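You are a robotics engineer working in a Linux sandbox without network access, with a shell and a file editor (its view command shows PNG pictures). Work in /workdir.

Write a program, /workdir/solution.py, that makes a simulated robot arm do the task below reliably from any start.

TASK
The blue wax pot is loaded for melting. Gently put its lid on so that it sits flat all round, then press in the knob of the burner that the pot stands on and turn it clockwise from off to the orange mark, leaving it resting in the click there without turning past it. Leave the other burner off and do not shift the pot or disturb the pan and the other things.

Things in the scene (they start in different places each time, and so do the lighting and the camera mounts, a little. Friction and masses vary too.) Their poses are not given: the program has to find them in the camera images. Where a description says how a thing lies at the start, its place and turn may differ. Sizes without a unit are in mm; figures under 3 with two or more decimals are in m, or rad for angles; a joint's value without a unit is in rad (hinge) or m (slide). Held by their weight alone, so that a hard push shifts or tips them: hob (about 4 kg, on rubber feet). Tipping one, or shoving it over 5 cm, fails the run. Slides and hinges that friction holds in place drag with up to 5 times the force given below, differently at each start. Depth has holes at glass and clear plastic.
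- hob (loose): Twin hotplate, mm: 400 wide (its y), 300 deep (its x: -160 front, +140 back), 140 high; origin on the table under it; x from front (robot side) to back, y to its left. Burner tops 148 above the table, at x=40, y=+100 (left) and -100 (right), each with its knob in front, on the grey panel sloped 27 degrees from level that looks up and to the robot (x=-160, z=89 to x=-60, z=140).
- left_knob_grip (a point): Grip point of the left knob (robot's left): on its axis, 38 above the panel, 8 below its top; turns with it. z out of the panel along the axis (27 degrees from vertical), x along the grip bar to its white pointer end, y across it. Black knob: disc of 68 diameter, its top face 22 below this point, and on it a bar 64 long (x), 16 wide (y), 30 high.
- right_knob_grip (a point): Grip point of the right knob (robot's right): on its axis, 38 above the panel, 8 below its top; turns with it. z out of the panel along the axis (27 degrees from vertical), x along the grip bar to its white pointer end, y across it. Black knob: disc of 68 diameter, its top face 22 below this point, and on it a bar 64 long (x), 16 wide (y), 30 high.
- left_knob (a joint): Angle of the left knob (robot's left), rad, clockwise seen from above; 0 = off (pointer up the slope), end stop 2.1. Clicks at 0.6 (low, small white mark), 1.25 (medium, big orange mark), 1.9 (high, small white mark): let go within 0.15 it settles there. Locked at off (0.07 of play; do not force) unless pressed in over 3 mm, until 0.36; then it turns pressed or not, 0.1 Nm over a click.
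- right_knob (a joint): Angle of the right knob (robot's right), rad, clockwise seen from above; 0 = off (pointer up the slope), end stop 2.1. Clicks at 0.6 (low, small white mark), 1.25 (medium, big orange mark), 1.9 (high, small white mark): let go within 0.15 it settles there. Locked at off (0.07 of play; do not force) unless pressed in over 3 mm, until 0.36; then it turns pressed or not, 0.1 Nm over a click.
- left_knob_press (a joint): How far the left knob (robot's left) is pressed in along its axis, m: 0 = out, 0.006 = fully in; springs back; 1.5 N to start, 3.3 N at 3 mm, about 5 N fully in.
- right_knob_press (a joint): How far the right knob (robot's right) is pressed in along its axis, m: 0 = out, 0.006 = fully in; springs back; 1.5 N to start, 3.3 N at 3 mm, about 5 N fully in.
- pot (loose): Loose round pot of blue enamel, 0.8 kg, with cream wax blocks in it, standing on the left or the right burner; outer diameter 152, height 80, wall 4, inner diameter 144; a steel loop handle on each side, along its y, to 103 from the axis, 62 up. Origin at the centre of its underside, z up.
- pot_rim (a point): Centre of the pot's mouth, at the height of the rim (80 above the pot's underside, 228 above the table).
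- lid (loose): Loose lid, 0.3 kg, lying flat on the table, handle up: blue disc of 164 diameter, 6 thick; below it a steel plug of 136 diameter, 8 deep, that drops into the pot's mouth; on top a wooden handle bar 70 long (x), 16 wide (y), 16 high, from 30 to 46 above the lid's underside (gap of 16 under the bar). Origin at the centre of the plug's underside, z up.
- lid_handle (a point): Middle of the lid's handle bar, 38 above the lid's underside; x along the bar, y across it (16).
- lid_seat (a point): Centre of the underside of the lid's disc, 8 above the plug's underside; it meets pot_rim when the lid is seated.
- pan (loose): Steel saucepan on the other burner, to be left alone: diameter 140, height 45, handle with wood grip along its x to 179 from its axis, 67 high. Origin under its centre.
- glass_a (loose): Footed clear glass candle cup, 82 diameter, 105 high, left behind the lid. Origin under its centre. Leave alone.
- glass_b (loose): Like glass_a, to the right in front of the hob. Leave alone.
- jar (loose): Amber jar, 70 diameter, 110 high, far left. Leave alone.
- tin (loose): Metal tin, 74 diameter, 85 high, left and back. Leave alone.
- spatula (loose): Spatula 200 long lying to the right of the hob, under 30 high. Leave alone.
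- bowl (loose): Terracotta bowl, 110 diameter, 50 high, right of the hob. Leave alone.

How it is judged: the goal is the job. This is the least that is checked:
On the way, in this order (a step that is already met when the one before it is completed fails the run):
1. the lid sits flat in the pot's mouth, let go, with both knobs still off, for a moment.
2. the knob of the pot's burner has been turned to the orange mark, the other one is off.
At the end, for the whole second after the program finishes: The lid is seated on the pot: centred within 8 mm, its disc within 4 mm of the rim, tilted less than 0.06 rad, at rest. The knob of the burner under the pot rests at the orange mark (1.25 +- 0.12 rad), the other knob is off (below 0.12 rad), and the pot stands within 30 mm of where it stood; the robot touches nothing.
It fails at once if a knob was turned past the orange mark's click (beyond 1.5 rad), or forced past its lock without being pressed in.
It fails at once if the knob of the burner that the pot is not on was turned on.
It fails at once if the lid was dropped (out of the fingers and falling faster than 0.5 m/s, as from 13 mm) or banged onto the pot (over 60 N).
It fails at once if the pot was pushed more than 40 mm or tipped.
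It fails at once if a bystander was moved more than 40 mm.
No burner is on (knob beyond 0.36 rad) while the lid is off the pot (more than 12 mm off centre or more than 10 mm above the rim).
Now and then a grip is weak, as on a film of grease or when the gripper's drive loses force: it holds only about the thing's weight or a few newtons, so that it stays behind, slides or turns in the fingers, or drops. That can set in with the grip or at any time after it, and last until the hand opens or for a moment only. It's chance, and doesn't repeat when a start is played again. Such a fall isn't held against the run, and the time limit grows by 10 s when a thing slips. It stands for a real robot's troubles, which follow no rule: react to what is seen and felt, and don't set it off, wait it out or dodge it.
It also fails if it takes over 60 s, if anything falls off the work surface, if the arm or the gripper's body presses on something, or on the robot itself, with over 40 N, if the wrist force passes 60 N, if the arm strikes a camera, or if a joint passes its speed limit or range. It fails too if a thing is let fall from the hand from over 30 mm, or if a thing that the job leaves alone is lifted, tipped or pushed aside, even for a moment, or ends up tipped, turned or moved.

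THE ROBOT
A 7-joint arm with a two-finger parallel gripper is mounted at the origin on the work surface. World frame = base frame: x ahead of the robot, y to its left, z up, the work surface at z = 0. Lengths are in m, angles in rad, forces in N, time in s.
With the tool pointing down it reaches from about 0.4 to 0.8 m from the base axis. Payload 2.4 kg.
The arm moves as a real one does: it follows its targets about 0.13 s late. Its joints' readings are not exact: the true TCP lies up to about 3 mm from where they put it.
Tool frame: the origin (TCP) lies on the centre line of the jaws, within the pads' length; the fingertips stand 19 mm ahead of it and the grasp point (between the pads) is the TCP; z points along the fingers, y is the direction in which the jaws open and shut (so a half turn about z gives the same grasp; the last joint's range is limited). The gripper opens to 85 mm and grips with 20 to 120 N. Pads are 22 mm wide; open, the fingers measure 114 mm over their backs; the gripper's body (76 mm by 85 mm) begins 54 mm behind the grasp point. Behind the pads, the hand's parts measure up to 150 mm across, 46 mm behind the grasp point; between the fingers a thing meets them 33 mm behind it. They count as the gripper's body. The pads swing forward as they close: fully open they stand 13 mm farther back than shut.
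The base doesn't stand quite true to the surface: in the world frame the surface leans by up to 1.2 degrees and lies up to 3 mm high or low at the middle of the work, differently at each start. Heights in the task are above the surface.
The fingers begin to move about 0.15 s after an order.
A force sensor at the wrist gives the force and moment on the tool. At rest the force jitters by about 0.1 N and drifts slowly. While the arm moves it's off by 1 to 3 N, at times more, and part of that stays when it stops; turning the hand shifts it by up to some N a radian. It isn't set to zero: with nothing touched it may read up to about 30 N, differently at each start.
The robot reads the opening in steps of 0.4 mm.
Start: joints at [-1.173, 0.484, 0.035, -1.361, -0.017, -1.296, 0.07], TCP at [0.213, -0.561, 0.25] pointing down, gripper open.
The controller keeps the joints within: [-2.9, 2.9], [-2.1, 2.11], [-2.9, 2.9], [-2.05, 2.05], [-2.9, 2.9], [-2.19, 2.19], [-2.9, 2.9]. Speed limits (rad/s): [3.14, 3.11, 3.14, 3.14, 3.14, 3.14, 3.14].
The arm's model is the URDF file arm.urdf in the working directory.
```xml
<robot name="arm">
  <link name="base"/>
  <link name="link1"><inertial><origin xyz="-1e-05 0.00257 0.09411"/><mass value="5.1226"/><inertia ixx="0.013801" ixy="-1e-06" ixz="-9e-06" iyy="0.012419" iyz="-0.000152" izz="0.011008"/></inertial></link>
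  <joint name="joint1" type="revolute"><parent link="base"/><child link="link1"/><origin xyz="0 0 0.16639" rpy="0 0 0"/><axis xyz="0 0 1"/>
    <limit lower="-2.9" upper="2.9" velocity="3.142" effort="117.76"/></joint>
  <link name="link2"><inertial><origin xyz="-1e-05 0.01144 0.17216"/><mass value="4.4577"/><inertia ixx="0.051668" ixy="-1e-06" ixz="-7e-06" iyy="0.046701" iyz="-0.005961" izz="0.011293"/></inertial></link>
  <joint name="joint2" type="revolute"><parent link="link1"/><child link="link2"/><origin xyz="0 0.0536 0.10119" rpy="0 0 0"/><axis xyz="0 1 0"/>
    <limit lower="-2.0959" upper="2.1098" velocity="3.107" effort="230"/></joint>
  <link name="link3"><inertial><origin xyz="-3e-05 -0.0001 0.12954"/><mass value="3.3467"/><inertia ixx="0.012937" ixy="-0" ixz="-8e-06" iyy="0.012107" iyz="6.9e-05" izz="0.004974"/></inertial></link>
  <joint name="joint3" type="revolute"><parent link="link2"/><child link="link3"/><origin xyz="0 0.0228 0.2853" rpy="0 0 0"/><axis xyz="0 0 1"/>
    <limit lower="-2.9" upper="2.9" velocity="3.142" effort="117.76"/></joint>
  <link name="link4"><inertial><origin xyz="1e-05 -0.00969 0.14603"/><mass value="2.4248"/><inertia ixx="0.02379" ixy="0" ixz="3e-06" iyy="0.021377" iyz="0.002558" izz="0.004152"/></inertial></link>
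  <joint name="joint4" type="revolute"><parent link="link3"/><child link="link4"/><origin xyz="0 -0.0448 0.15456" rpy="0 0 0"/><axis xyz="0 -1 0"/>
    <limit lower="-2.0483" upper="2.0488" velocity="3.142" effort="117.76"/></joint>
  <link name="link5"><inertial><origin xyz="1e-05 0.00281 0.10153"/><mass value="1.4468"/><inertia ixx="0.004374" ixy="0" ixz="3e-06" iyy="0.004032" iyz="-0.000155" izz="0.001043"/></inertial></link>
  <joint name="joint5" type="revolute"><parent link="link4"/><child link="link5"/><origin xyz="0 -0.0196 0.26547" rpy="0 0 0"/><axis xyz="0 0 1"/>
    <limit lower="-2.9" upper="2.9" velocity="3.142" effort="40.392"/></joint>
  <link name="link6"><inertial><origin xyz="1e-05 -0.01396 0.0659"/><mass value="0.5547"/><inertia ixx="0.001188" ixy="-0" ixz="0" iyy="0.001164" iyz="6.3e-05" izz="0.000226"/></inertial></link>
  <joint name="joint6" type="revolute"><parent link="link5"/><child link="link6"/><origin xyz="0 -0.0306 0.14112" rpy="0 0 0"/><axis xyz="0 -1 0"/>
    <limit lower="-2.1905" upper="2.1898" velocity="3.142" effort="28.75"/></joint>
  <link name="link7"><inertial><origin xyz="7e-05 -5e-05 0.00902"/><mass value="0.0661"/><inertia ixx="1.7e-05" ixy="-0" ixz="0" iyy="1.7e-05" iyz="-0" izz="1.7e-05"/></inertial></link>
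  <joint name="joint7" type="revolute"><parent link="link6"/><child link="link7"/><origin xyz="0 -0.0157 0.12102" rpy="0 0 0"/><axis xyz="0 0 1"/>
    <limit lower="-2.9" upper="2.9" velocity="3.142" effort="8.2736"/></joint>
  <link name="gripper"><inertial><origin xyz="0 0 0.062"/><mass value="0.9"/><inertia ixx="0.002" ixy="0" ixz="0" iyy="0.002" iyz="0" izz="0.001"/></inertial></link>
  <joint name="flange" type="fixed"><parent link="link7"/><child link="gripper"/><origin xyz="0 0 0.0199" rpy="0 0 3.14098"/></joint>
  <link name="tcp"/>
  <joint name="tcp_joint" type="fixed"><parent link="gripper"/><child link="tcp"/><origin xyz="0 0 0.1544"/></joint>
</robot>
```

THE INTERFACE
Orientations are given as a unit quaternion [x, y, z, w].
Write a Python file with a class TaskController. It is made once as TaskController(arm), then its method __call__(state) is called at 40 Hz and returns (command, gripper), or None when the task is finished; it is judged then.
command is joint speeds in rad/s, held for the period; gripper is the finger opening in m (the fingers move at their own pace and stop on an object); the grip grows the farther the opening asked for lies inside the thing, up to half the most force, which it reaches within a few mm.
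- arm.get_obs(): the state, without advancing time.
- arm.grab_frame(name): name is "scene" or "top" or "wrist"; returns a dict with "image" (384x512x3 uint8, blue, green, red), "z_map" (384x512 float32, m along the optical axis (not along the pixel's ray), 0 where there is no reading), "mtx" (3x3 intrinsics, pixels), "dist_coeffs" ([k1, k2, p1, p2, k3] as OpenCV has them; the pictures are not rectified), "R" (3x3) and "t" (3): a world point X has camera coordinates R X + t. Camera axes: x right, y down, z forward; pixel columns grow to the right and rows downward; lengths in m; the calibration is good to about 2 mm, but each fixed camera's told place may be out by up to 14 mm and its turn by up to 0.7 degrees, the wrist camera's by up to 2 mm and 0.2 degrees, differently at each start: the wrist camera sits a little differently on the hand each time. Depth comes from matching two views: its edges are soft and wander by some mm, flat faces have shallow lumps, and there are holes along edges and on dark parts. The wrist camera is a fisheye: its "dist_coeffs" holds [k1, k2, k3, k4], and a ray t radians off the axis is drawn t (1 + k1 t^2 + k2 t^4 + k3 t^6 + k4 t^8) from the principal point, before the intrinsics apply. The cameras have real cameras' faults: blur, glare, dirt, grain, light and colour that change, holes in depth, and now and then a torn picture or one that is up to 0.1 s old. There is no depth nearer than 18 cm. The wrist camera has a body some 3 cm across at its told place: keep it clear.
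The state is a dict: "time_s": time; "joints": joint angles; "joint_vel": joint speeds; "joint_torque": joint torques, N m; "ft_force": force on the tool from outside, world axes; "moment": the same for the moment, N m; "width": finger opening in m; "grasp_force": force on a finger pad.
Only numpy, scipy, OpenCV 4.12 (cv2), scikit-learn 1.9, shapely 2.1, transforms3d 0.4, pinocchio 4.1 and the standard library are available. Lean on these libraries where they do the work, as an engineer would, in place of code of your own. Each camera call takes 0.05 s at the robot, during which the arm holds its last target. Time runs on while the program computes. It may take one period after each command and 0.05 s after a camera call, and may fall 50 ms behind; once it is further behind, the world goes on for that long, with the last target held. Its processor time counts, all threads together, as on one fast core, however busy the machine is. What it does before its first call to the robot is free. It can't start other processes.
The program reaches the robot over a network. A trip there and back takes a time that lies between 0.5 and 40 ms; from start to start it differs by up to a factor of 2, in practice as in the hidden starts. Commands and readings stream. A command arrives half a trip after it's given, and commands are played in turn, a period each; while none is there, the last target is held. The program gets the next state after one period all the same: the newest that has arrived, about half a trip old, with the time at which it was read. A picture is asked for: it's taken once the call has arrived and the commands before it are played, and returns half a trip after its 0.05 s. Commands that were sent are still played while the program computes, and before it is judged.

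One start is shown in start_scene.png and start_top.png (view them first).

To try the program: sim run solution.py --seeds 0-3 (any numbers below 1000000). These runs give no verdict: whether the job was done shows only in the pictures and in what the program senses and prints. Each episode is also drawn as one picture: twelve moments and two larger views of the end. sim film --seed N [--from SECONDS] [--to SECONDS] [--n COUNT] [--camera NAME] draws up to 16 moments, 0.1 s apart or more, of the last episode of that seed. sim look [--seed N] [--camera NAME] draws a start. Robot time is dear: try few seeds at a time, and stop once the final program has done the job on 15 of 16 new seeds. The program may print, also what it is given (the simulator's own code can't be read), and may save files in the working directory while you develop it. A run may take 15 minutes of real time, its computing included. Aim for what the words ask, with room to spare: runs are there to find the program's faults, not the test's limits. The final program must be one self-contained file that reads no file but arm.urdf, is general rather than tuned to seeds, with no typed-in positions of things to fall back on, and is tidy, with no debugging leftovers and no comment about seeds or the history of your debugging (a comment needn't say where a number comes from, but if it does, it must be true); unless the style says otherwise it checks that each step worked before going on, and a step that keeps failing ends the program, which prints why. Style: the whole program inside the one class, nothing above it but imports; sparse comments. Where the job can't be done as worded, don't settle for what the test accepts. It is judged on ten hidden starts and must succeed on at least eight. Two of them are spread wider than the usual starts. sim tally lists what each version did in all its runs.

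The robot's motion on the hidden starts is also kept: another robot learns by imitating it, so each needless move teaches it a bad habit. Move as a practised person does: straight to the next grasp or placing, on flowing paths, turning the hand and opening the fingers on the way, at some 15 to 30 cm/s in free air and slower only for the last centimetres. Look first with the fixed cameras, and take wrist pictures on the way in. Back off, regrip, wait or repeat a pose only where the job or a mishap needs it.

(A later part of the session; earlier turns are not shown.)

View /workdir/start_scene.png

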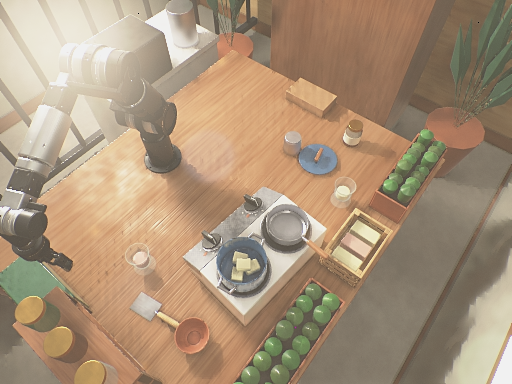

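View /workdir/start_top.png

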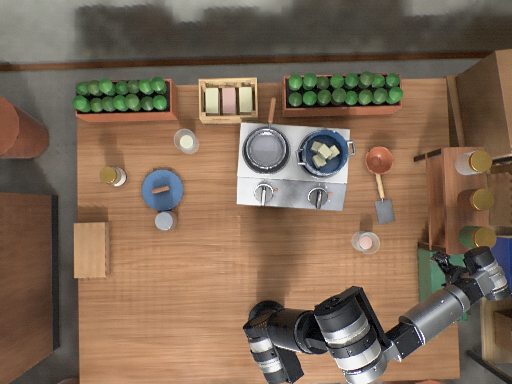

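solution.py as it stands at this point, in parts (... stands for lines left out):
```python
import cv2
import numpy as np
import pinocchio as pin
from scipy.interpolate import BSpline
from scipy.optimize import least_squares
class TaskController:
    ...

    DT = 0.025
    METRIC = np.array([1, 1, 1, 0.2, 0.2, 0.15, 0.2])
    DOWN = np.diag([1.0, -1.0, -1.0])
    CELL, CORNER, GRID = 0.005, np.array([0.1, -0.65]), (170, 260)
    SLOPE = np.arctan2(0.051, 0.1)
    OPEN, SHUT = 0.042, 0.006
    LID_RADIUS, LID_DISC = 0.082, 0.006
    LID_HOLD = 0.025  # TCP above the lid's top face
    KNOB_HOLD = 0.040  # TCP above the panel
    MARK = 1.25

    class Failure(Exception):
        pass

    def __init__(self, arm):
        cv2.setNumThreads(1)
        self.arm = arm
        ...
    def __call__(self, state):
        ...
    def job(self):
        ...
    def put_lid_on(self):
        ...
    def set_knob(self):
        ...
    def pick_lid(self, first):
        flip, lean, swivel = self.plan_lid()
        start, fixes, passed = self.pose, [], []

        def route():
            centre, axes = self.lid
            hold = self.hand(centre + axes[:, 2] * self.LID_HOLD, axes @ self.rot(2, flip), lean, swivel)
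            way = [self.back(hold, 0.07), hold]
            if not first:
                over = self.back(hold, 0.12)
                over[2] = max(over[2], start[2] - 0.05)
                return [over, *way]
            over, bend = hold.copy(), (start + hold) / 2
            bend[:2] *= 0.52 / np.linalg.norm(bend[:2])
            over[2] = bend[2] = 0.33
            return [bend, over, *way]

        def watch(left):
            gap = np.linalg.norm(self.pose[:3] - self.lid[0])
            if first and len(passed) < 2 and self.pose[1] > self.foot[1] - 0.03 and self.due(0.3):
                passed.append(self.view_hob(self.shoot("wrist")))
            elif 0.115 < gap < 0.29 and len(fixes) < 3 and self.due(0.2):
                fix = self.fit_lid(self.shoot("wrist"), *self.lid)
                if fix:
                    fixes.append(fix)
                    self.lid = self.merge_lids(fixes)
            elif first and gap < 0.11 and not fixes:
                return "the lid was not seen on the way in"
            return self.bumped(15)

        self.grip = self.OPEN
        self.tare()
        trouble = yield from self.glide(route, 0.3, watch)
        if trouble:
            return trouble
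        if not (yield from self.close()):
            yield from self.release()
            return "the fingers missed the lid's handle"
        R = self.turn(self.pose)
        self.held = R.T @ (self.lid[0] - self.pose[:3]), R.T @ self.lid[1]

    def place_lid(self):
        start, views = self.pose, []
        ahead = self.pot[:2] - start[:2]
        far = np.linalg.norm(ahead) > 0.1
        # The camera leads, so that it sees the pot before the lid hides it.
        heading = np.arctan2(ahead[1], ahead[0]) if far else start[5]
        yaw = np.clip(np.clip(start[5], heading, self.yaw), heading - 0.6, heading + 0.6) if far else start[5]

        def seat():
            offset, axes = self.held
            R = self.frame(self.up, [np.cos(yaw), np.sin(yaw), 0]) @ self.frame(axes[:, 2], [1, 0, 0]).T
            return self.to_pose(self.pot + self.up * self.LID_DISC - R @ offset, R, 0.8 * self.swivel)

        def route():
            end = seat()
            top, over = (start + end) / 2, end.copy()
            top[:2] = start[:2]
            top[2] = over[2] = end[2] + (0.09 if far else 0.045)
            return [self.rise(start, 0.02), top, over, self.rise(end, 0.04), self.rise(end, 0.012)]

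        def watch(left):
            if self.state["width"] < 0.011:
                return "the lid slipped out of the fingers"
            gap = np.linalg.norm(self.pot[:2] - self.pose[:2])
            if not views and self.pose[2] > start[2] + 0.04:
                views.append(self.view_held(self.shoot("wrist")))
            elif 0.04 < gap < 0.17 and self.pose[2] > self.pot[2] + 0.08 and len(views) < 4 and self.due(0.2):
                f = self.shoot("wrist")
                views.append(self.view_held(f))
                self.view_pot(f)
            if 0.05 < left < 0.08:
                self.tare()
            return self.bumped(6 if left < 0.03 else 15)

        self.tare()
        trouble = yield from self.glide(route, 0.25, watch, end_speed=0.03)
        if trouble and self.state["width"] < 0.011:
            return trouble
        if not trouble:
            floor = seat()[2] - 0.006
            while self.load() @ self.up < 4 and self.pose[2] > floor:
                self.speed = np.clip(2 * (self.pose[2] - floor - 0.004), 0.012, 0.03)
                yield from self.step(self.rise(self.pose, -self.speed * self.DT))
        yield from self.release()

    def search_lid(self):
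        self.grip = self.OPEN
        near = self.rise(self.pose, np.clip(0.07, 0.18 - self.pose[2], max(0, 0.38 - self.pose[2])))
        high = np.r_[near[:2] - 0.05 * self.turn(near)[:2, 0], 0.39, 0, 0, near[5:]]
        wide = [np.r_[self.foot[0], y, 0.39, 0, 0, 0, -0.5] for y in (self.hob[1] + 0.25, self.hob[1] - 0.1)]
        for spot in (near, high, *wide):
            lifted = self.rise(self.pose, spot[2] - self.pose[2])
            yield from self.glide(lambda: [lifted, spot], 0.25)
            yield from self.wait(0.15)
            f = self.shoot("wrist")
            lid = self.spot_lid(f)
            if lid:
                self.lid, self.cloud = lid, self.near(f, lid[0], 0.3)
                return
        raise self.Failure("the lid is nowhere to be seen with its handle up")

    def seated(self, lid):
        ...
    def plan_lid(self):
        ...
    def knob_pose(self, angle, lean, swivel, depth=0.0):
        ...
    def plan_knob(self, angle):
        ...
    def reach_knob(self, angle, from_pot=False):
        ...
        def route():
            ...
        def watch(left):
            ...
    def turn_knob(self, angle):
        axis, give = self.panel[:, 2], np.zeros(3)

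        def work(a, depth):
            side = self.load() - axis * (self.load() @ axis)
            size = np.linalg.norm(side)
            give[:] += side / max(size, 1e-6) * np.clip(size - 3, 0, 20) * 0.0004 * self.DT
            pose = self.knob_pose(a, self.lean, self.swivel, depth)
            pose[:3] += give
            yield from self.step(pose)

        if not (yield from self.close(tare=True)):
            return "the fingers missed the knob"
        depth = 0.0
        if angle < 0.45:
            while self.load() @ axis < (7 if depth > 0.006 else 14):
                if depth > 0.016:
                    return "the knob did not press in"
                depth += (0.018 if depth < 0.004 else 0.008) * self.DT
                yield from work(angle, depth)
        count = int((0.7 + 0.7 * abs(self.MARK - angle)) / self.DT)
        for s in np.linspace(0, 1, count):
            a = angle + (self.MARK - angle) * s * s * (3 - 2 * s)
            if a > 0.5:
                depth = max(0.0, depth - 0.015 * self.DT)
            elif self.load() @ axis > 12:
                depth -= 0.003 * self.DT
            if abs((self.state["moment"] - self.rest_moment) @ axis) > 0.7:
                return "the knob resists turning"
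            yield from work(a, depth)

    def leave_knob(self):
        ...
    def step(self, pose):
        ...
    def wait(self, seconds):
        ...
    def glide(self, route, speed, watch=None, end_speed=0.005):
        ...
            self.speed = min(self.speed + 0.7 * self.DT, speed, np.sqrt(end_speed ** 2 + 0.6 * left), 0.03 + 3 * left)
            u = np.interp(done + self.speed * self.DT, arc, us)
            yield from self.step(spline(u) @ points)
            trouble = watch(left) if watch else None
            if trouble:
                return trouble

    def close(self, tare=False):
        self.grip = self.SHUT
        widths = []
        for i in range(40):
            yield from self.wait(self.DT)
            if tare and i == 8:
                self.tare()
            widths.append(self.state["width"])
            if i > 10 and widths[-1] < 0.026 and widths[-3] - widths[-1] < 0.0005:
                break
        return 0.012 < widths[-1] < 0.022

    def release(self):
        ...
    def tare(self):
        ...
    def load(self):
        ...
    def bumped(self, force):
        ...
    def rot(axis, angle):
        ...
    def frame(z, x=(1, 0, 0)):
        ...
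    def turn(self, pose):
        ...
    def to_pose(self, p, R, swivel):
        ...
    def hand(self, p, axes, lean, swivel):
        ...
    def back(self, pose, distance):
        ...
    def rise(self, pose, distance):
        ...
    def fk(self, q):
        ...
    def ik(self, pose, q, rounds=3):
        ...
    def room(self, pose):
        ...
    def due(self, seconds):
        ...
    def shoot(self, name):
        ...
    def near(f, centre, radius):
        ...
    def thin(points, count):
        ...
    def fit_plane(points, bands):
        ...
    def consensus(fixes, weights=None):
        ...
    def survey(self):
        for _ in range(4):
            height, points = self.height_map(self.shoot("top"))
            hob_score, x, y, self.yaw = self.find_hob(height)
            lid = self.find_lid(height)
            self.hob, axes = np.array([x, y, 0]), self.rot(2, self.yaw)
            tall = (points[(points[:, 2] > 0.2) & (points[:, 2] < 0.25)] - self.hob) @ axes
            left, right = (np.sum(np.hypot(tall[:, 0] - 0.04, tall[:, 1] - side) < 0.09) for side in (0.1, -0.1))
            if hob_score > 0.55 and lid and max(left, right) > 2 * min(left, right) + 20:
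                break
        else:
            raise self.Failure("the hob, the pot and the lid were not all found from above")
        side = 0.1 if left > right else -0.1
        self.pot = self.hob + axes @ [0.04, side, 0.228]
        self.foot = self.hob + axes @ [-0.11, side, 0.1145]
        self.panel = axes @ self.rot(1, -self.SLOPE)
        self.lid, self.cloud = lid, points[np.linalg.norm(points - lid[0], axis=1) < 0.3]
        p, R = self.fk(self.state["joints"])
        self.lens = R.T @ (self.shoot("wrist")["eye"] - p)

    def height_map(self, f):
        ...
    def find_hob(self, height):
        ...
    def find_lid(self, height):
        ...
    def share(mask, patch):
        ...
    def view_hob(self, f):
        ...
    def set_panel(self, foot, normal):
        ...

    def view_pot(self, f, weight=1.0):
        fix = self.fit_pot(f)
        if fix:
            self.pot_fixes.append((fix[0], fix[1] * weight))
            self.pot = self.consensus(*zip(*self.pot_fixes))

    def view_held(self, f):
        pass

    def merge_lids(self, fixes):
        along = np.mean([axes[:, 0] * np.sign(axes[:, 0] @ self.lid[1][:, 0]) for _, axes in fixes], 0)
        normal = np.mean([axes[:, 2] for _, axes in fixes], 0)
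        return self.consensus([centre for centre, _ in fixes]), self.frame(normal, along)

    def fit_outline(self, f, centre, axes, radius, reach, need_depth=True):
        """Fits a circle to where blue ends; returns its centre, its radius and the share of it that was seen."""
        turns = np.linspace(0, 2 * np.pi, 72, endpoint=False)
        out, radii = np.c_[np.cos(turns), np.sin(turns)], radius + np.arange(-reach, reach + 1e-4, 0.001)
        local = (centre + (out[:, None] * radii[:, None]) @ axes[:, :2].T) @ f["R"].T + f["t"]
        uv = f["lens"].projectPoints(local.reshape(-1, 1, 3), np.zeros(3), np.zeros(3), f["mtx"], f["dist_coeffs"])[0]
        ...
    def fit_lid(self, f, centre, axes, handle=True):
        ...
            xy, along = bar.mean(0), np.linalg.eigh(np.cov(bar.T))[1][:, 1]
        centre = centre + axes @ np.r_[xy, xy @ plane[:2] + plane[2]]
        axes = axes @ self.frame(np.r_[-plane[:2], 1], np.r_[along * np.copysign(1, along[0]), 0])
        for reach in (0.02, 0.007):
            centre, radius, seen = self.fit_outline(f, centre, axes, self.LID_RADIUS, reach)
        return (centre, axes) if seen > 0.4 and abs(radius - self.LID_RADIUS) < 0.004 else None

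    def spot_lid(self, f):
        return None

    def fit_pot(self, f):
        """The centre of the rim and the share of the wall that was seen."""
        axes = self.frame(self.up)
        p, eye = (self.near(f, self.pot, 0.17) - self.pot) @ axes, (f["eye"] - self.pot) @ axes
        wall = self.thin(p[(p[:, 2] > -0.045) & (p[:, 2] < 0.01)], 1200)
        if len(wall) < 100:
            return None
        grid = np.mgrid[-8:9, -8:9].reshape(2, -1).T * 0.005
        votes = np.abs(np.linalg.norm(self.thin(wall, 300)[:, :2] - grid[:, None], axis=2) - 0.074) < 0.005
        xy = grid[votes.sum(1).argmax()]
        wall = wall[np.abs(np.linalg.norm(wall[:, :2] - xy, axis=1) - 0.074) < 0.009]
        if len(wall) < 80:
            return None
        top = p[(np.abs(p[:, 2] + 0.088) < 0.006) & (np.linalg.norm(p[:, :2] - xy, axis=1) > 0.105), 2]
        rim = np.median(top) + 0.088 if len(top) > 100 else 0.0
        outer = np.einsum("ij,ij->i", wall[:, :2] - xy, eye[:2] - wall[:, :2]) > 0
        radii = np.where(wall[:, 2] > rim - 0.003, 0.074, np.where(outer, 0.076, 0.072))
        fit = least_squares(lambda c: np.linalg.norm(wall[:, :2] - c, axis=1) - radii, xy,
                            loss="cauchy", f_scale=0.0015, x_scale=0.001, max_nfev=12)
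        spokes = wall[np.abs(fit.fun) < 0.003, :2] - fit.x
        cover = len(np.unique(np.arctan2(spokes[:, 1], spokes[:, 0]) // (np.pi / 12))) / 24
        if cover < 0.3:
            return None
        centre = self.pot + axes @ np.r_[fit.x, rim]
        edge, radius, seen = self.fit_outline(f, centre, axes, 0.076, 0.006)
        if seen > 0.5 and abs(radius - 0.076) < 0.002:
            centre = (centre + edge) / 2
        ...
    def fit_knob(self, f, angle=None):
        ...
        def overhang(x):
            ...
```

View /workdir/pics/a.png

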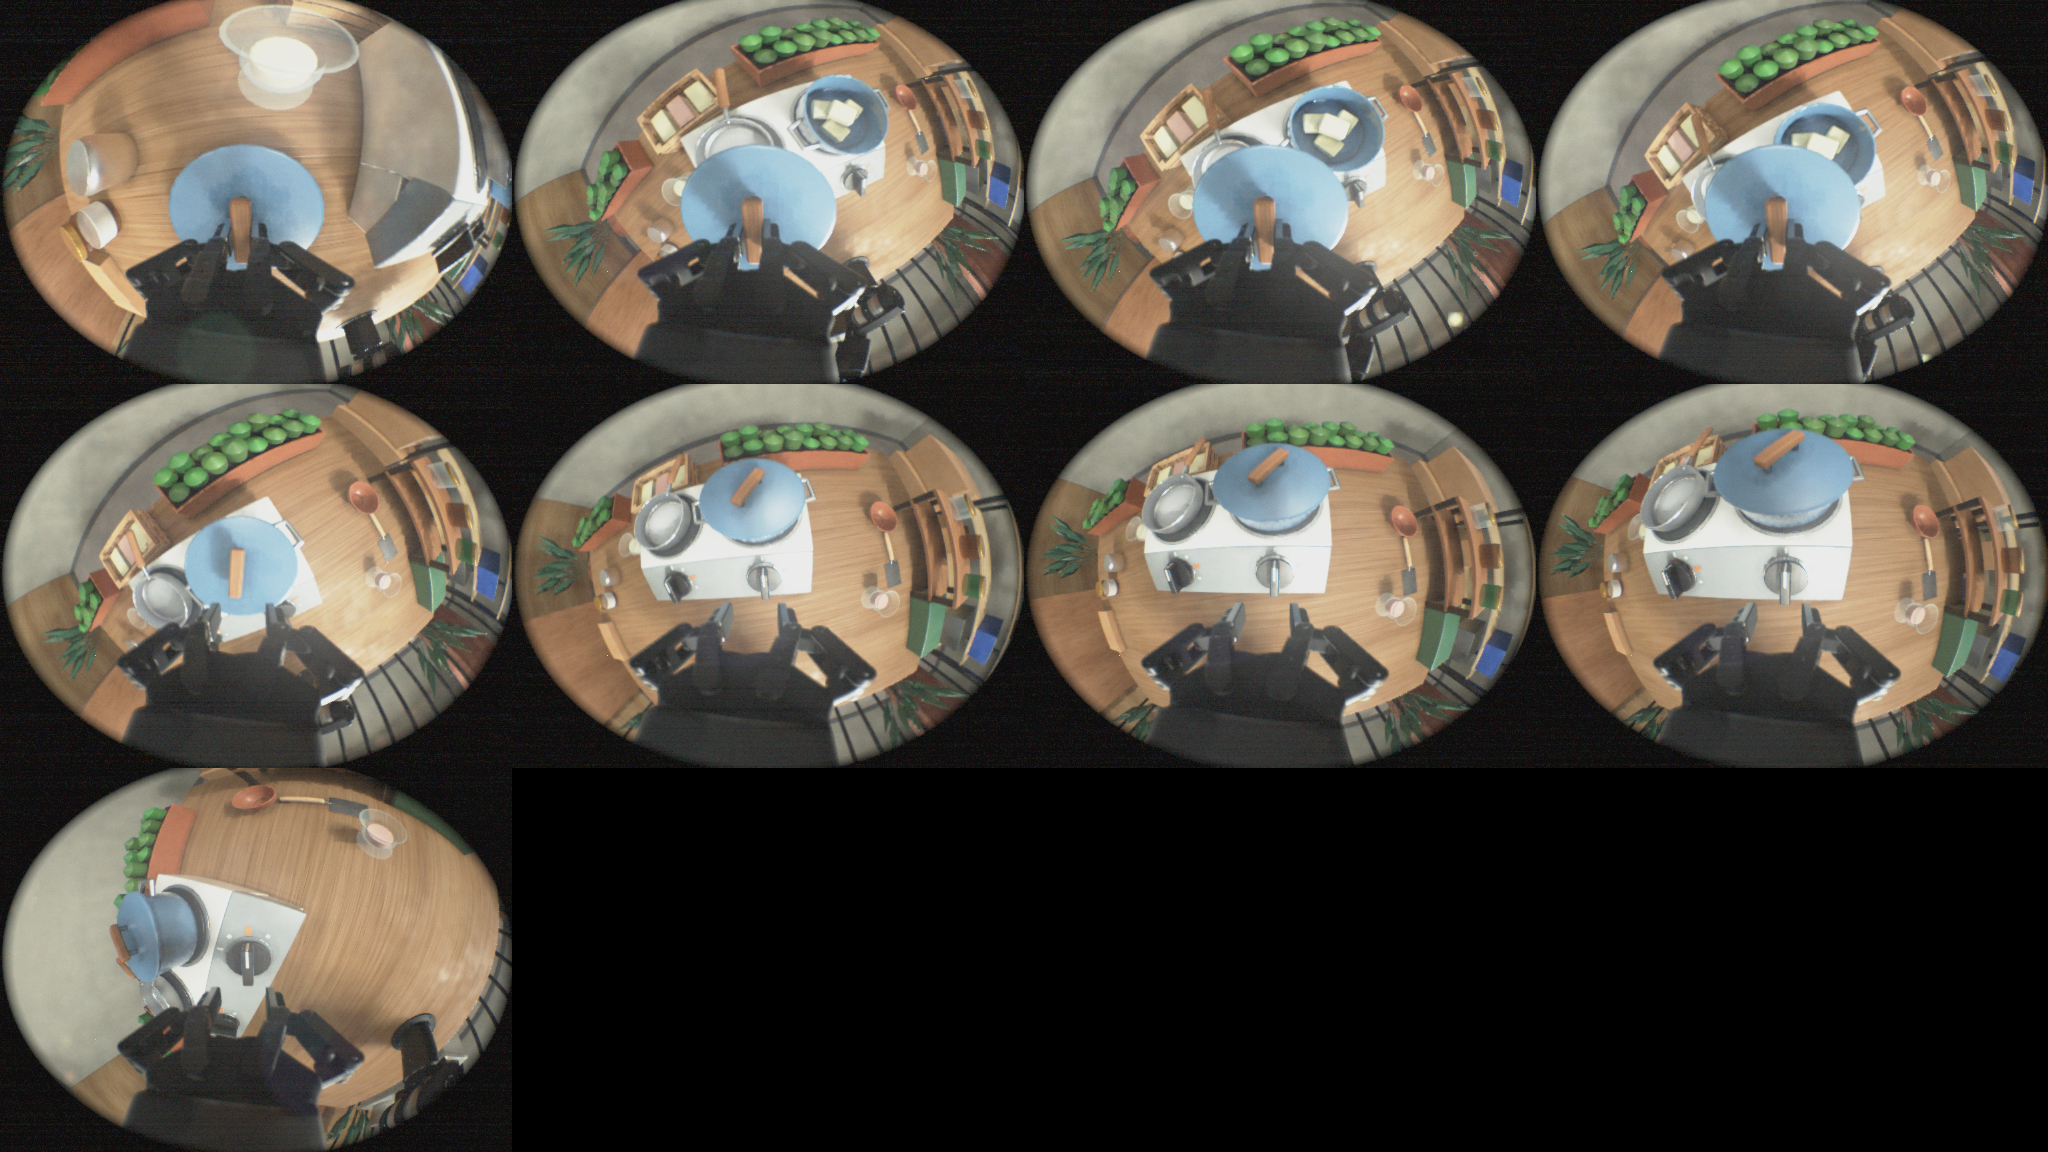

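```bash
cd /workdir; python - <<'E'
s=open('solution.py').read()
def rep(a,b):
    global s
    assert s.count(a)==1,(s.count(a),a)
    s=s.replace(a,b)
rep('''    def view_held(self, f):
        pass
''','''    def view_held(self, f):
        """Where the lid's centre is in the hand. It is too near for depth, so its apparent size gives the distance."""
        centre, axes = self.held
        f = dict(f, R=self.mount.T, t=-self.mount.T @ self.lens)
        for reach in (0.016, 0.006):
            edge, radius, seen = self.fit_outline(f, centre, axes, self.LID_RADIUS, reach, need_depth=False)
            centre = self.lens + (edge - self.lens) * self.LID_RADIUS / radius
        return (centre, seen) if seen > 0.35 else None
''')
rep('''        self.lens = R.T @ (self.shoot("wrist")["eye"] - p)
''','''        f = self.shoot("wrist")
        self.lens, self.mount = R.T @ (f["eye"] - p), R.T @ f["R"].T
''')
rep('''    def spot_lid(self, f):
        return None
''','''    def spot_lid(self, f):
        """Looks for the lid without a guess, however it leans, by trying the blue patches in turn."""
        bgr = cv2.blur(f["image"], (5, 5)).reshape(-1, 3)[f["valid"]].astype(float)
        blue = (bgr[:, 0] - bgr[:, 2]) / (bgr[:, 0] + bgr[:, 2] + 20)
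        xyz = f["xyz"].astype(float)
        in_pot = (np.linalg.norm(xyz[:, :2] - self.pot[:2], axis=1) < 0.085) & (xyz[:, 2] < self.pot[2] - 0.004)
        keep = (blue > 0.03) & ~in_pot & (xyz[:, 2] > -0.02) & (xyz[:, 2] < 0.32) & (np.linalg.norm(xyz - f["eye"], axis=1) < 0.7)
        xyz = xyz[keep][np.argsort(-blue[keep])]
        seeds = xyz
        for _ in range(12):
            if len(seeds) < 50:
                break
            guess = seeds[0]
            for _ in range(4):
                patch = xyz[np.linalg.norm(xyz - guess, axis=1) < 0.075]
                guess = patch.mean(0)
            seeds = seeds[np.linalg.norm(seeds - seeds[0], axis=1) > 0.06]
            if len(patch) < 50:
                continue
            normal = np.linalg.eigh(np.cov(patch.T))[1][:, 0]
            lid = self.fit_lid(f, guess, self.frame(normal * np.copysign(1, normal[2])))
            lid = lid and self.fit_lid(f, *lid)
            if lid:
                return lid
''')
open('solution.py','w').write(s)
E
cat > dev/t3.py <<'E'
import sys,pickle,glob,numpy as np,cv2,time
sys.path.insert(0,'.')
from solution import TaskController as T
np.set_printoptions(precision=1,suppress=True,linewidth=220)
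class A:
    def grab_frame(s,n): return s.f
def load(fn):
    d=pickle.load(open(fn,'rb'));a=A();c=T(a);c.state={'time_s':0}
    def sh(f):
        a.f=f
        for k,v in f.get('ctx',{}).items():
            if v is not None: setattr(c,k,v)
        return c.shoot(f.get('name','wrist'))
    return d,c,sh
if __name__=='__main__':
  for fn in sorted(glob.glob('data/run*')):
    d,c,sh=load(fn);w=[f for f in d['F'] if f['name']=='wrist'][0];c.mount=c.fk(d['L'][0]['joints'])[1].T@w['R'].T
    for F in d['F']:
        if F['name']!='wrist' or not F['tag']: continue
        f=sh(F)
        if F['tag']=='place_lid':
            r=c.view_held(f);print('held',c.held[0]*1e3,r and (r[0]*1e3,r[1]))
        t=time.time();r=c.spot_lid(f);print(F['tag'],F['ctx']['pose'][:3]*1e3,r and (r[0]*1e3,r[1][:,0]*1e3),int((time.time()-t)*1e3))
  for fn in sorted(glob.glob('data/fly*')):
    d,c,sh=load(fn);hx,hy,yaw=d['hob'];c.pot=np.r_[hx,hy,0]+c.rot(2,yaw)@[.04,.1*d['side'],.228]
    print([ (r:=c.spot_lid(sh(F))) and (r[0]*1e3).round().astype(int).tolist() for F in d['frames']])
E
OMP_NUM_THREADS=1 python dev/t3.py
```

```text
pick_lid [ 456.1 -136.9  317.6] None 18
pick_lid [485.  -53.6 325. ] None 58
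pick_lid [521.6 263.8 298. ] (array([511.6, 311.3,  21.6]), array([996.5, -84. ,  -0.4])) 33
pick_lid [512.8 302.7 259.3] (array([511.5, 311.4,  21.6]), array([997.7, -67.6,  -5.2])) 28
pick_lid [511.9 310.4 200.9] (array([511.6, 311.3,  21.4]), array([997.5, -71.2,  -3. ])) 31
held [-0.  0. 25.] (array([-0.9,  0.6, 29.2]), np.float64(0.6805555555555556))
place_lid [511.6 310.8  91.7] None 1
held [-0.  0. 25.] (array([-0.9,  0.5, 28.9]), np.float64(0.6944444444444444))
place_lid [578.6  26.  350.4] None 9
held [-0.  0. 25.] (array([-0.7,  0.6, 28.8]), np.float64(0.6388888888888888))
place_lid [589.4 -21.7 349.2] None 11
held [-0.  0. 25.] (array([-1. ,  0.6, 28.8]), np.float64(0.625))
place_lid [602.  -75.5 345.6] None 31
reach_knob [ 562.7 -131.2  343.2] (array([ 617.3, -137.6,  236.9]), array([ 739.3, -673.2,  -10.7])) 41
reach_knob [ 427.2 -112.6  312.4] (array([ 613.2, -138.5,  235.8]), array([ 742.8, -669.4,  -10.5])) 35
reach_knob [ 427.6 -112.8  264.2] None 39
reach_knob [ 435.7 -113.6  221.1] None 5
leave_knob [ 410.6 -131.2  244.2] (array([ 611.9, -139.4,  236.6]), array([ 700.5, -713.6,  -10.9])) 39
[None, None, None, None, None, [487, 202, 19], [487, 204, 17], [487, 204, 18], [486, 205, 18], [485, 206, 18], [485, 207, 18], [486, 207, 17], [486, 207, 17], [486, 207, 17], [486, 208, 17], [486, 207, 17], [485, 207, 18], [485, 207, 18], [486, 207, 18], [487, 207, 18], [488, 207, 18], None, None, None, None, [489, 207, 18], [487, 206, 18], [487, 206, 18], [487, 206, 18], [487, 206, 18], [487, 206, 18]]
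[None, None, None, None, None, None, [514, 307, 23], [513, 309, 23], [513, 310, 22], [512, 310, 22], [512, 311, 22], [511, 311, 22], [512, 311, 21], [512, 311, 21], [512, 311, 21], [512, 311, 21], [512, 311, 22], [512, 312, 22], [511, 312, 22], [512, 312, 22], [512, 311, 22], [513, 311, 22], [513, 311, 23], [513, 310, 23], None, None, None, None, None, [514, 312, 24], [513, 311, 24], [513, 310, 24], [513, 308, 24], None, None]
[None, None, None, None, None, None, [473, 331, 15], [473, 333, 14], [472, 333, 14], [472, 333, 14], [471, 334, 14], [471, 334, 14], [471, 334, 14], [471, 334, 14], [471, 334, 14], [472, 334, 14], [471, 334, 14], [471, 335, 14], [471, 334, 14], [471, 334, 14], [471, 334, 14], [471, 334, 14], [472, 334, 14], None, [473, 333, 15], [473, 334, 15], [473, 332, 15], None, None, None, None, None, None, [472, 331, 15], [473, 330, 15], None]
```

```bash
cd /workdir; python - <<'E'
s=open('solution.py').read()
def rep(a,b):
    global s
    assert s.count(a)==1,(s.count(a),a)
    s=s.replace(a,b)
rep('''            edge, radius, seen = self.fit_outline(f, centre, axes, self.LID_RADIUS, reach, need_depth=False)
            centre = self.lens + (edge - self.lens) * self.LID_RADIUS / radius
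''','''            edge, radius, seen = self.fit_outline(f, centre, axes, self.LID_FACE, reach, need_depth=False)
            centre = self.lens + (edge - self.lens) * self.LID_FACE / radius
''')
rep("    LID_RADIUS, LID_DISC = 0.082, 0.006\n","    LID_FACE = 0.081  # radius of the lid's blue face as the camera sees it\n    LID_DISC = 0.006\n")
s=s.replace("self.LID_RADIUS","self.LID_FACE")
rep('''        self.tare()
        trouble = yield from self.glide(route, 0.25, watch, end_speed=0.03)''','''        trouble = yield from self.glide(route, 0.25, watch, end_speed=0.03)''')
rep("close(tare=True)","close()");rep("def close(self, tare=False)","def close(self)");rep("if tare and i == 8","if i == 7")
rep("return self.bumped(6 if left < 0.03 else 15)","return self.bumped(6 if left < 0.03 else 20) if self.pose[2] > start[2] + 0.03 or views else None")
rep("0.004), 0.012, 0.03)","0.004), 0.016, 0.03)")
rep('''                depth += (0.018 if depth < 0.004 else 0.008) * self.DT
                yield from work(angle, depth)
''','''                depth += (0.02 if depth < 0.005 else 0.006) * self.DT
                yield from work(angle, depth)
            depth -= 0.0006
''')
rep('''            if abs((self.state["moment"] - self.rest_moment) @ axis) > 0.7:
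''','''            moment = self.state["moment"] - self.rest_moment - np.cross(self.FLANGE * self.turn(self.pose)[:, 2], self.load())
            if abs(moment @ axis) > 0.6:
''')
rep("    MARK = 1.25\n","    FLANGE = 0.1544\n    MARK = 1.25\n")
open('solution.py','w').write(s)
E
cat > dev/sum.py <<'E'
import sys,pickle,glob,numpy as np
sys.path.insert(0,'.')
from solution import TaskController as T
c=T(None)
for fn in sorted(glob.glob('data/run*'))[-int(sys.argv[1]):]:
    d=pickle.load(open(fn,'rb'));L=d['L'];o=[];i=0
    while i<len(L):
        j=i
        while j<len(L) and L[j]['tag']==L[i]['tag']: j+=1
        S=L[i:j];f0=L[max(0,i-1)]['ft_force']
        if S[0]['tag'] in('place_lid','turn_knob'):
            o.append(f"{S[0]['tag'][:5]} g{min(l['grasp_force'] for l in S):.0f} w{min(l['width'] for l in S)*1e3:.1f}-{max(l['width'] for l in S)*1e3:.1f}")
        if S[0]['tag'] in('close','release','turn_knob'): o.append(f"{S[0]['tag'][:5]} F{max(np.linalg.norm(l['ft_force']-L[0]['ft_force']) for l in S):.0f}")
        i=j
    print(fn[-10:-4],'%.3f %.3f'%tuple(d['hob'][:2]),'q4 %.2f'%min(l['joints'][3] for l in L),' | '.join(o))
E
python dev/mk.py 1; sim run dev/run.py --seeds 1-7 | grep -v '>close\|>release\|drawn' | cut -c1-150; python dev/sum.py 7
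```

```text
seed 1: ran (19.42 s, 0.27 s of it while the program computed)
  peaks (forces smoothed over 0.04 s; joint_speed as a share of its limit): {'wrist_N': 14.75, 'joint_speed': 0.39}
  printed:
    Done: the lid is seated and the knob rests at the orange mark.
    /workdir/data/run1799215890.94.pkl 0.603_-0.108 lean/swivel 0.0 -0.25 skew 0.0
    0.00 >pick_lid
    1.83 pick_lid fit_knob [[513.7, -238.7, 115.4], [-438.4, -36.2, 898.2], 8.3] 4ms
    1.83 pick_lid fit_pot [[661.0, -227.5, 225.2], 916.7] 15ms
    2.20 pick_lid fit_knob [[513.4, -237.3, 115.2], [-440.1, -38.8, 897.1], 0.7] 8ms
    2.20 pick_lid fit_pot [[660.4, -227.8, 225.2], 916.7] 16ms
    3.87 pick_lid fit_lid [[471.4, 334.1, 14.1], [[-876.0, 482.0, 15.0], [17.0, 0.0, 1000.0]]] 8ms
    4.13 pick_lid fit_lid [[470.9, 334.3, 14.0], [[-875.0, 484.0, 13.0], [17.0, 4.0, 1000.0]]] 12ms
    4.40 pick_lid fit_lid [[471.0, 334.3, 14.1], [[-872.0, 490.0, 16.0], [19.0, 2.0, 1000.0]]] 12ms
    5.92 >place_lid
    6.27 place_lid view_held [[0.6, -1.6, 25.5], 666.7] 4ms
    8.78 place_lid view_held [[0.5, -1.8, 25.2], 513.9] 8ms
    8.78 place_lid fit_pot [[658.1, -226.7, 225.9], 541.7] 4ms
    9.05 place_lid view_held [[0.7, -1.7, 25.1], 541.7] 8ms
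    9.05 place_lid fit_pot [[658.2, -226.4, 225.8], 708.3] 12ms
    9.32 place_lid view_held [[0.5, -1.9, 25.0], 583.3] 4ms
    9.32 place_lid fit_pot [[658.9, -226.4, 226.1], 708.3] 12ms
    11.26 >reach_knob
    12.01 reach_knob fit_lid [[659.8, -226.0, 232.5], [[1000.0, 0.0, -17.0], [17.0, 1.0, 1000.0]]] 9ms
    13.00 reach_knob fit_knob [[512.2, -236.9, 114.8], [-430.2, -45.0, 901.7], 5.6] 8ms
    13.27 reach_knob fit_knob [[511.6, -237.0, 114.4], [-436.8, -40.7, 898.7], 28.8] 6ms
    13.53 reach_knob fit_knob [[512.5, -237.0, 115.0], [-436.6, -42.6, 898.6], 17.8] 4ms
    14.32 >turn_knob
    16.85 >leave_knob
    18.05 leave_knob fit_knob [[513.3, -237.6, 115.5], [-438.5, -43.3, 897.7], 1251.6] 8ms
       leave_knob -> 1.2516461785599449
seed 2: ran (17.92 s, 0.65 s of it while the program computed)
  peaks (forces smoothed over 0.04 s; joint_speed as a share of its limit): {'wrist_N': 15.54, 'joint_speed': 0.39}
  printed:
    Done: the lid is seated and the knob rests at the orange mark.
    /workdir/data/run1799215888.73.pkl 0.583_-0.118 lean/swivel 0.22 -1.0 skew 0.0
    0.00 >pick_lid
    2.96 pick_lid fit_knob [[477.5, -12.0, 116.1], [-452.2, 55.1, 890.4], 28.8] 8ms
    2.96 pick_lid fit_pot [[625.3, -34.1, 228.6], 1000.0] 8ms
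    3.33 pick_lid fit_knob [[477.3, -9.7, 116.4], [-449.5, 57.7, 891.4], 14.2] 3ms
    3.33 pick_lid fit_pot [[624.4, -33.2, 228.4], 1000.0] 12ms
    3.78 pick_lid fit_lid [[485.7, 206.3, 17.9], [[-998.0, 64.0, 5.0], [5.0, -14.0, 1000.0]]] 8ms
    4.05 pick_lid fit_lid [[484.9, 206.8, 17.7], [[-1000.0, 19.0, -1.0], [-1.0, -13.0, 1000.0]]] 12ms
    4.33 pick_lid fit_lid [[484.9, 207.0, 17.4], [[-999.0, 46.0, -1.0], [-2.0, -11.0, 1000.0]]] 8ms
    5.80 >place_lid
    6.15 place_lid view_held [[-0.0, 0.4, 28.1], 680.6] 8ms
    7.57 place_lid view_held [[0.1, 0.2, 27.8], 666.7] 4ms
    7.57 place_lid fit_pot [[624.2, -33.8, 228.6], 416.7] 8ms
    7.85 place_lid view_held [[0.1, 0.3, 27.6], 555.6] 4ms
    7.85 place_lid fit_pot [[624.7, -32.9, 228.8], 583.3] 8ms
    8.12 place_lid view_held [[0.1, 0.2, 27.8], 569.4] 4ms
    8.12 place_lid fit_pot [[625.3, -32.7, 229.2], 666.7] 12ms
    10.03 >reach_knob
    10.73 reach_knob fit_lid [[624.2, -34.0, 235.0], [[1000.0, -0.0, 3.0], [-3.0, -11.0, 1000.0]]] 12ms
    11.52 reach_knob fit_knob [[477.5, -10.1, 115.5], [-449.9, 54.1, 891.4], -2.0] 8ms
    11.78 reach_knob fit_knob [[477.3, -9.9, 115.1], [-456.4, 53.8, 888.2], 5.9] 4ms
    12.07 reach_knob fit_knob [[477.8, -10.3, 115.2], [-450.6, 53.6, 891.1], 7.6] 4ms
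    12.83 >turn_knob
    15.26 >leave_knob
    16.46 leave_knob fit_knob [[477.0, -10.3, 114.5], [-448.4, 51.4, 892.4], 1250.2] 12ms
       leave_knob -> 1.2501558543832099
seed 3: ran (18.61 s, 0.41 s of it while the program computed)
  peaks (forces smoothed over 0.04 s; joint_speed as a share of its limit): {'wrist_N': 15.66, 'joint_speed': 0.22}
  printed:
    Done: the lid is seated and the knob rests at the orange mark.
    /workdir/data/run1799215888.60.pkl 0.562_0.002 lean/swivel 0.33 -0.75 skew 0.0
    0.00 >pick_lid
    2.38 pick_lid fit_knob [[445.1, -82.7, 112.6], [-474.1, 42.9, 879.8], 30.6] 8ms
    2.38 pick_lid fit_pot [[592.0, -95.1, 227.1], 1000.0] 20ms
    2.74 pick_lid fit_knob [[444.1, -81.0, 112.2], [-469.0, 46.2, 882.0], 46.1] 8ms
    2.74 pick_lid fit_pot [[591.1, -95.3, 227.3], 1000.0] 16ms
    3.86 pick_lid fit_lid [[496.9, 335.4, 13.9], [[-754.0, 657.0, -7.0], [-20.0, -11.0, 1000.0]]] 12ms
    4.12 pick_lid fit_lid [[496.7, 335.8, 13.8], [[-760.0, 649.0, -13.0], [-21.0, -4.0, 1000.0]]] 12ms
    4.41 pick_lid fit_lid [[496.4, 335.8, 13.9], [[-757.0, 653.0, -12.0], [-21.0, -6.0, 1000.0]]] 16ms
    5.90 >place_lid
    6.25 place_lid view_held [[0.5, 0.0, 26.8], 638.9] 4ms
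    8.24 place_lid view_held [[0.5, 0.0, 26.3], 652.8] 4ms
    8.24 place_lid fit_pot [[590.2, -95.1, 227.1], 541.7] 12ms
    8.53 place_lid view_held [[0.3, 0.2, 26.3], 569.4] 8ms
    8.53 place_lid fit_pot [[590.2, -95.2, 227.0], 583.3] 12ms
    8.79 place_lid view_held [[0.4, 0.2, 26.1], 583.3] 8ms
    8.79 place_lid fit_pot [[590.4, -94.7, 227.4], 666.7] 12ms
    10.68 >reach_knob
    11.40 reach_knob fit_lid [[591.2, -95.5, 234.2], [[1000.0, -0.0, 20.0], [-20.0, -7.0, 1000.0]]] 12ms
    12.17 reach_knob fit_knob [[443.4, -80.9, 111.7], [-467.4, 43.3, 883.0], 32.6] 8ms
    12.43 reach_knob fit_knob [[443.5, -81.0, 111.6], [-468.2, 42.2, 882.6], 37.0] 8ms
    12.72 reach_knob fit_knob [[443.9, -80.9, 112.1], [-470.5, 42.2, 881.4], 44.7] 12ms
    13.48 >turn_knob
    15.96 >leave_knob
    17.16 leave_knob fit_knob [[443.2, -82.0, 111.9], [-470.0, 39.8, 881.8], 1258.5] 12ms
       leave_knob -> 1.2584531028038628
seed 4: ran (19.51 s, 0.31 s of it while the program computed)
  peaks (forces smoothed over 0.04 s; joint_speed as a share of its limit): {'wrist_N': 13.5, 'joint_speed': 0.22}
  printed:
    Done: the lid is seated and the knob rests at the orange mark.
    /workdir/data/run1799215893.16.pkl 0.552_-0.047 lean/swivel 0.33 -1.0 skew 0.0
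    0.00 >pick_lid
    2.26 pick_lid fit_knob [[439.1, -136.4, 119.2], [-439.1, 62.2, 896.4], -5.6] 8ms
    2.26 pick_lid fit_pot [[591.8, -154.6, 229.1], 875.0] 16ms
    2.64 pick_lid fit_knob [[438.7, -134.3, 118.8], [-438.7, 60.6, 896.6], 16.6] 12ms
    2.64 pick_lid fit_pot [[590.7, -153.9, 229.2], 1000.0] 8ms
    4.21 pick_lid fit_lid [[474.7, 403.9, 15.1], [[714.0, 700.0, -12.0], [13.0, 4.0, 1000.0]]] 8ms
    4.47 pick_lid fit_lid [[474.5, 404.2, 15.1], [[705.0, 709.0, -10.0], [11.0, 3.0, 1000.0]]] 12ms
    4.76 pick_lid fit_lid [[474.7, 404.0, 15.1], [[711.0, 703.0, -11.0], [12.0, 3.0, 1000.0]]] 12ms
    6.25 >place_lid
    6.60 place_lid view_held [[0.7, -0.2, 26.4], 680.6] 4ms
    9.21 place_lid view_held [[0.7, -0.1, 26.2], 597.2] 4ms
    9.21 place_lid fit_pot [[590.8, -153.7, 229.8], 416.7] 8ms
    9.47 place_lid view_held [[0.8, -0.1, 26.1], 541.7] 8ms
    9.47 place_lid fit_pot [[590.8, -153.4, 229.9], 500.0] 8ms
    9.74 place_lid view_held [[0.8, -0.1, 25.9], 541.7] 7ms
    9.74 place_lid fit_pot [[591.0, -153.1, 229.8], 708.3] 8ms
    11.68 >reach_knob
    12.41 reach_knob fit_lid [[592.0, -154.4, 236.3], [[1000.0, -0.0, -11.0], [11.0, 1.0, 1000.0]]] 8ms
    13.18 reach_knob fit_knob [[438.7, -134.5, 118.6], [-440.2, 60.4, 895.9], -2.2] 8ms
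    13.46 reach_knob fit_knob [[438.8, -134.8, 118.5], [-438.7, 61.3, 896.5], 6.5] 4ms
    13.72 reach_knob fit_knob [[439.6, -134.6, 118.8], [-441.0, 59.8, 895.5], 19.8] 12ms
    14.49 >turn_knob
    16.94 >leave_knob
    18.14 leave_knob fit_knob [[438.8, -135.7, 118.7], [-441.9, 57.6, 895.2], 1241.4] 8ms
       leave_knob -> 1.241367789781699
seed 5: ran (18.57 s, 0.36 s of it while the program computed)
  peaks (forces smoothed over 0.04 s; joint_speed as a share of its limit): {'wrist_N': 15.23, 'joint_speed': 0.21}
  printed:
    Done: the lid is seated and the knob rests at the orange mark.
    /workdir/data/run1799215939.34.pkl 0.573_0.042 lean/swivel 0.44 -0.75 skew 0.0
    0.00 >pick_lid
    3.16 pick_lid fit_knob [[459.4, 118.2, 116.9], [-449.0, -76.3, 890.3], 36.1] 16ms
    3.16 pick_lid fit_pot [[601.2, 139.8, 229.7], 1000.0] 12ms
    3.52 pick_lid fit_knob [[459.0, 120.7, 117.2], [-443.8, -77.9, 892.8], 11.2] 8ms
    3.52 pick_lid fit_pot [[600.8, 140.8, 229.3], 1000.0] 12ms
    4.19 pick_lid fit_lid [[448.5, 395.8, 20.3], [[614.0, 789.0, 12.0], [-2.0, -13.0, 1000.0]]] 8ms
    4.46 pick_lid fit_lid [[448.2, 396.3, 20.3], [[587.0, 810.0, 13.0], [4.0, -19.0, 1000.0]]] 12ms
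    4.72 pick_lid fit_lid [[447.9, 396.3, 20.2], [[604.0, 797.0, 13.0], [2.0, -17.0, 1000.0]]] 8ms
    6.27 >place_lid
    6.62 place_lid view_held [[-0.1, 0.6, 28.0], 638.9] 4ms
    8.18 place_lid view_held [[-0.1, 0.3, 27.6], 597.2] 12ms
    8.18 place_lid fit_pot [[599.9, 140.2, 229.5], 416.7] 16ms
    8.45 place_lid view_held [[-0.3, 0.3, 27.6], 500.0] 8ms
    8.45 place_lid fit_pot [[600.2, 140.3, 229.9], 500.0] 12ms
    8.72 place_lid view_held [[0.0, 0.3, 27.5], 541.7] 8ms
    8.72 place_lid fit_pot [[599.9, 141.2, 230.1], 666.7] 19ms
    10.73 >reach_knob
    11.46 reach_knob fit_lid [[599.9, 139.8, 236.0], [[1000.0, 0.0, -0.0], [0.0, -19.0, 1000.0]]] 20ms
    12.09 reach_knob fit_knob [[458.6, 119.6, 116.9], [-453.3, -79.1, 887.9], 10.2] 8ms
    12.36 reach_knob fit_knob [[458.7, 119.4, 116.9], [-451.6, -77.4, 888.9], 17.8] 12ms
    12.62 reach_knob fit_knob [[459.0, 119.4, 116.8], [-451.2, -78.2, 889.0], 14.9] 12ms
    13.44 >turn_knob
    15.92 >leave_knob
    17.14 leave_knob fit_knob [[457.5, 117.0, 115.7], [-450.0, -79.6, 889.5], 1244.6] 8ms
       leave_knob -> 1.2445582642280582
seed 6: ran (19.37 s, 0.23 s of it while the program computed)
  peaks (forces smoothed over 0.04 s; joint_speed as a share of its limit): {'wrist_N': 15.8, 'joint_speed': 0.34}
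  printed:
    Done: the lid is seated and the knob rests at the orange mark.
    /workdir/data/run1799215941.18.pkl 0.532_-0.208 lean/swivel 0.33 -0.75 skew 0.0
    0.00 >pick_lid
    2.17 pick_lid fit_knob None 4ms
    2.17 pick_lid fit_pot [[572.3, -100.4, 231.6], 666.7] 12ms
    2.54 pick_lid fit_knob [[428.9, -98.7, 120.9], [-440.5, 8.1, 897.9], 58.9] 4ms
    2.54 pick_lid fit_pot [[572.0, -100.6, 231.5], 1000.0] 8ms
    4.03 pick_lid fit_lid [[524.2, 424.1, 20.5], [[201.0, 980.0, 7.0], [6.0, -8.0, 1000.0]]] 12ms
    4.30 pick_lid fit_lid [[524.1, 424.8, 20.3], [[215.0, 977.0, 0.0], [11.0, -2.0, 1000.0]]] 12ms
    4.58 pick_lid fit_lid [[523.9, 424.9, 20.2], [[197.0, 980.0, 2.0], [11.0, -4.0, 1000.0]]] 8ms
    6.10 >place_lid
    6.45 place_lid view_held [[-0.2, 0.7, 27.4], 666.7] 12ms
    8.77 place_lid view_held [[0.0, 0.9, 26.7], 611.1] 12ms
    8.77 place_lid fit_pot [[571.3, -100.1, 230.9], 1000.0] 16ms
    9.03 place_lid view_held [[-0.3, 0.7, 26.7], 513.9] 8ms
    9.03 place_lid fit_pot [[571.6, -100.1, 231.0], 916.7] 8ms
    9.30 place_lid view_held [[-0.3, 0.8, 26.7], 555.6] 8ms
    9.30 place_lid fit_pot [[572.0, -99.8, 231.3], 666.7] 16ms
    11.22 >reach_knob
    12.04 reach_knob fit_lid [[570.9, -100.2, 237.8], [[1000.0, 0.0, -14.0], [14.0, -7.0, 1000.0]]] 8ms
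    12.98 reach_knob fit_knob [[427.9, -98.7, 120.9], [-437.6, 8.9, 899.1], 37.4] 8ms
    13.27 reach_knob fit_knob [[428.2, -98.6, 120.6], [-442.0, 6.6, 897.0], 35.8] 8ms
    13.53 reach_knob fit_knob [[428.8, -98.9, 120.8], [-440.6, 6.4, 897.7], 26.3] 8ms
    14.30 >turn_knob
    16.77 >leave_knob
    18.00 leave_knob fit_knob [[427.2, -100.4, 120.1], [-441.9, 3.9, 897.1], 1257.8] 8ms
       leave_knob -> 1.2578475522584878
seed 7: ran (19.3 s, 0.23 s of it while the program computed)
  peaks (forces smoothed over 0.04 s; joint_speed as a share of its limit): {'wrist_N': 14.67, 'joint_speed': 0.27}
  printed:
    Done: the lid is seated and the knob rests at the orange mark.
    /workdir/data/run1799215942.74.pkl 0.552_-0.198 lean/swivel 0.33 -0.5 skew 0.0
    0.00 >pick_lid
    2.22 pick_lid fit_knob [[432.6, -105.9, 116.2], [-458.5, -62.4, 886.9], 6.8] 4ms
    2.22 pick_lid fit_pot [[577.1, -89.7, 229.8], 958.3] 12ms
    2.58 pick_lid fit_knob [[432.1, -103.9, 116.3], [-462.1, -60.4, 884.8], 31.9] 8ms
    2.58 pick_lid fit_pot [[576.0, -89.2, 229.7], 1000.0] 12ms
    4.12 pick_lid fit_lid [[495.2, 420.8, 24.0], [[-832.0, -555.0, -19.0], [-14.0, -14.0, 1000.0]]] 12ms
    4.38 pick_lid fit_lid [[495.1, 421.2, 23.9], [[-828.0, -561.0, -15.0], [-7.0, -15.0, 1000.0]]] 8ms
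    4.65 pick_lid fit_lid [[495.1, 421.6, 23.9], [[-825.0, -564.0, -13.0], [-6.0, -14.0, 1000.0]]] 12ms
    6.18 >place_lid
    6.53 place_lid view_held [[0.4, -0.6, 28.3], 694.4] 11ms
    8.88 place_lid view_held [[0.4, -0.6, 28.0], 666.7] 12ms
    8.88 place_lid fit_pot [[575.6, -88.6, 229.9], 458.3] 8ms
    9.14 place_lid view_held [[0.4, -0.6, 28.2], 638.9] 12ms
    9.14 place_lid fit_pot [[575.9, -88.0, 230.1], 583.3] 16ms
    9.41 place_lid view_held [[0.5, -0.6, 28.2], 625.0] 16ms
    9.41 place_lid fit_pot [[576.1, -88.2, 230.2], 666.7] 16ms
    11.35 >reach_knob
    12.10 reach_knob fit_lid [[576.7, -88.8, 236.4], [[1000.0, -0.0, 7.0], [-7.0, -17.0, 1000.0]]] 12ms
    12.91 reach_knob fit_knob [[431.7, -103.8, 115.9], [-458.8, -63.8, 886.3], 13.6] 8ms
    13.18 reach_knob fit_knob [[431.4, -103.6, 115.6], [-459.6, -63.0, 885.9], 31.5] 12ms
    13.44 reach_knob fit_knob [[432.0, -103.7, 115.8], [-458.9, -61.6, 886.4], 20.7] 8ms
    14.22 >turn_knob
    16.70 >leave_knob
    17.93 leave_knob fit_knob [[431.8, -105.4, 115.6], [-460.4, -66.3, 885.2], 1263.1] 8ms
       leave_knob -> 1.2630901179928595
7 run
888.60 0.562 0.002 q4 -2.02 close F16 | place g60 w15.0-15.0 | relea F11 | close F4 | turn_ g62 w14.6-14.6 | turn_ F17 | relea F6
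888.73 0.583 -0.118 q4 -2.03 close F22 | place g59 w15.0-15.0 | relea F11 | close F3 | turn_ g63 w14.6-14.6 | turn_ F16 | relea F3
890.94 0.603 -0.108 q4 -1.87 close F18 | place g60 w15.0-15.0 | relea F15 | close F8 | turn_ g63 w15.0-15.0 | turn_ F13 | relea F6
893.16 0.552 -0.047 q4 -1.91 close F16 | place g60 w15.0-15.0 | relea F11 | close F3 | turn_ g63 w15.0-15.0 | turn_ F15 | relea F2
939.34 0.573 0.042 q4 -1.96 close F6 | place g60 w15.0-15.0 | relea F14 | close F3 | turn_ g63 w14.6-14.6 | turn_ F16 | relea F7
941.18 0.532 -0.208 q4 -1.97 close F6 | place g60 w15.0-15.0 | relea F15 | close F3 | turn_ g62 w14.6-14.6 | turn_ F17 | relea F5
942.74 0.552 -0.198 q4 -1.98 close F6 | place g60 w15.0-15.0 | relea F16 | close F5 | turn_ g62 w14.6-14.6 | turn_ F16 | relea F6
```

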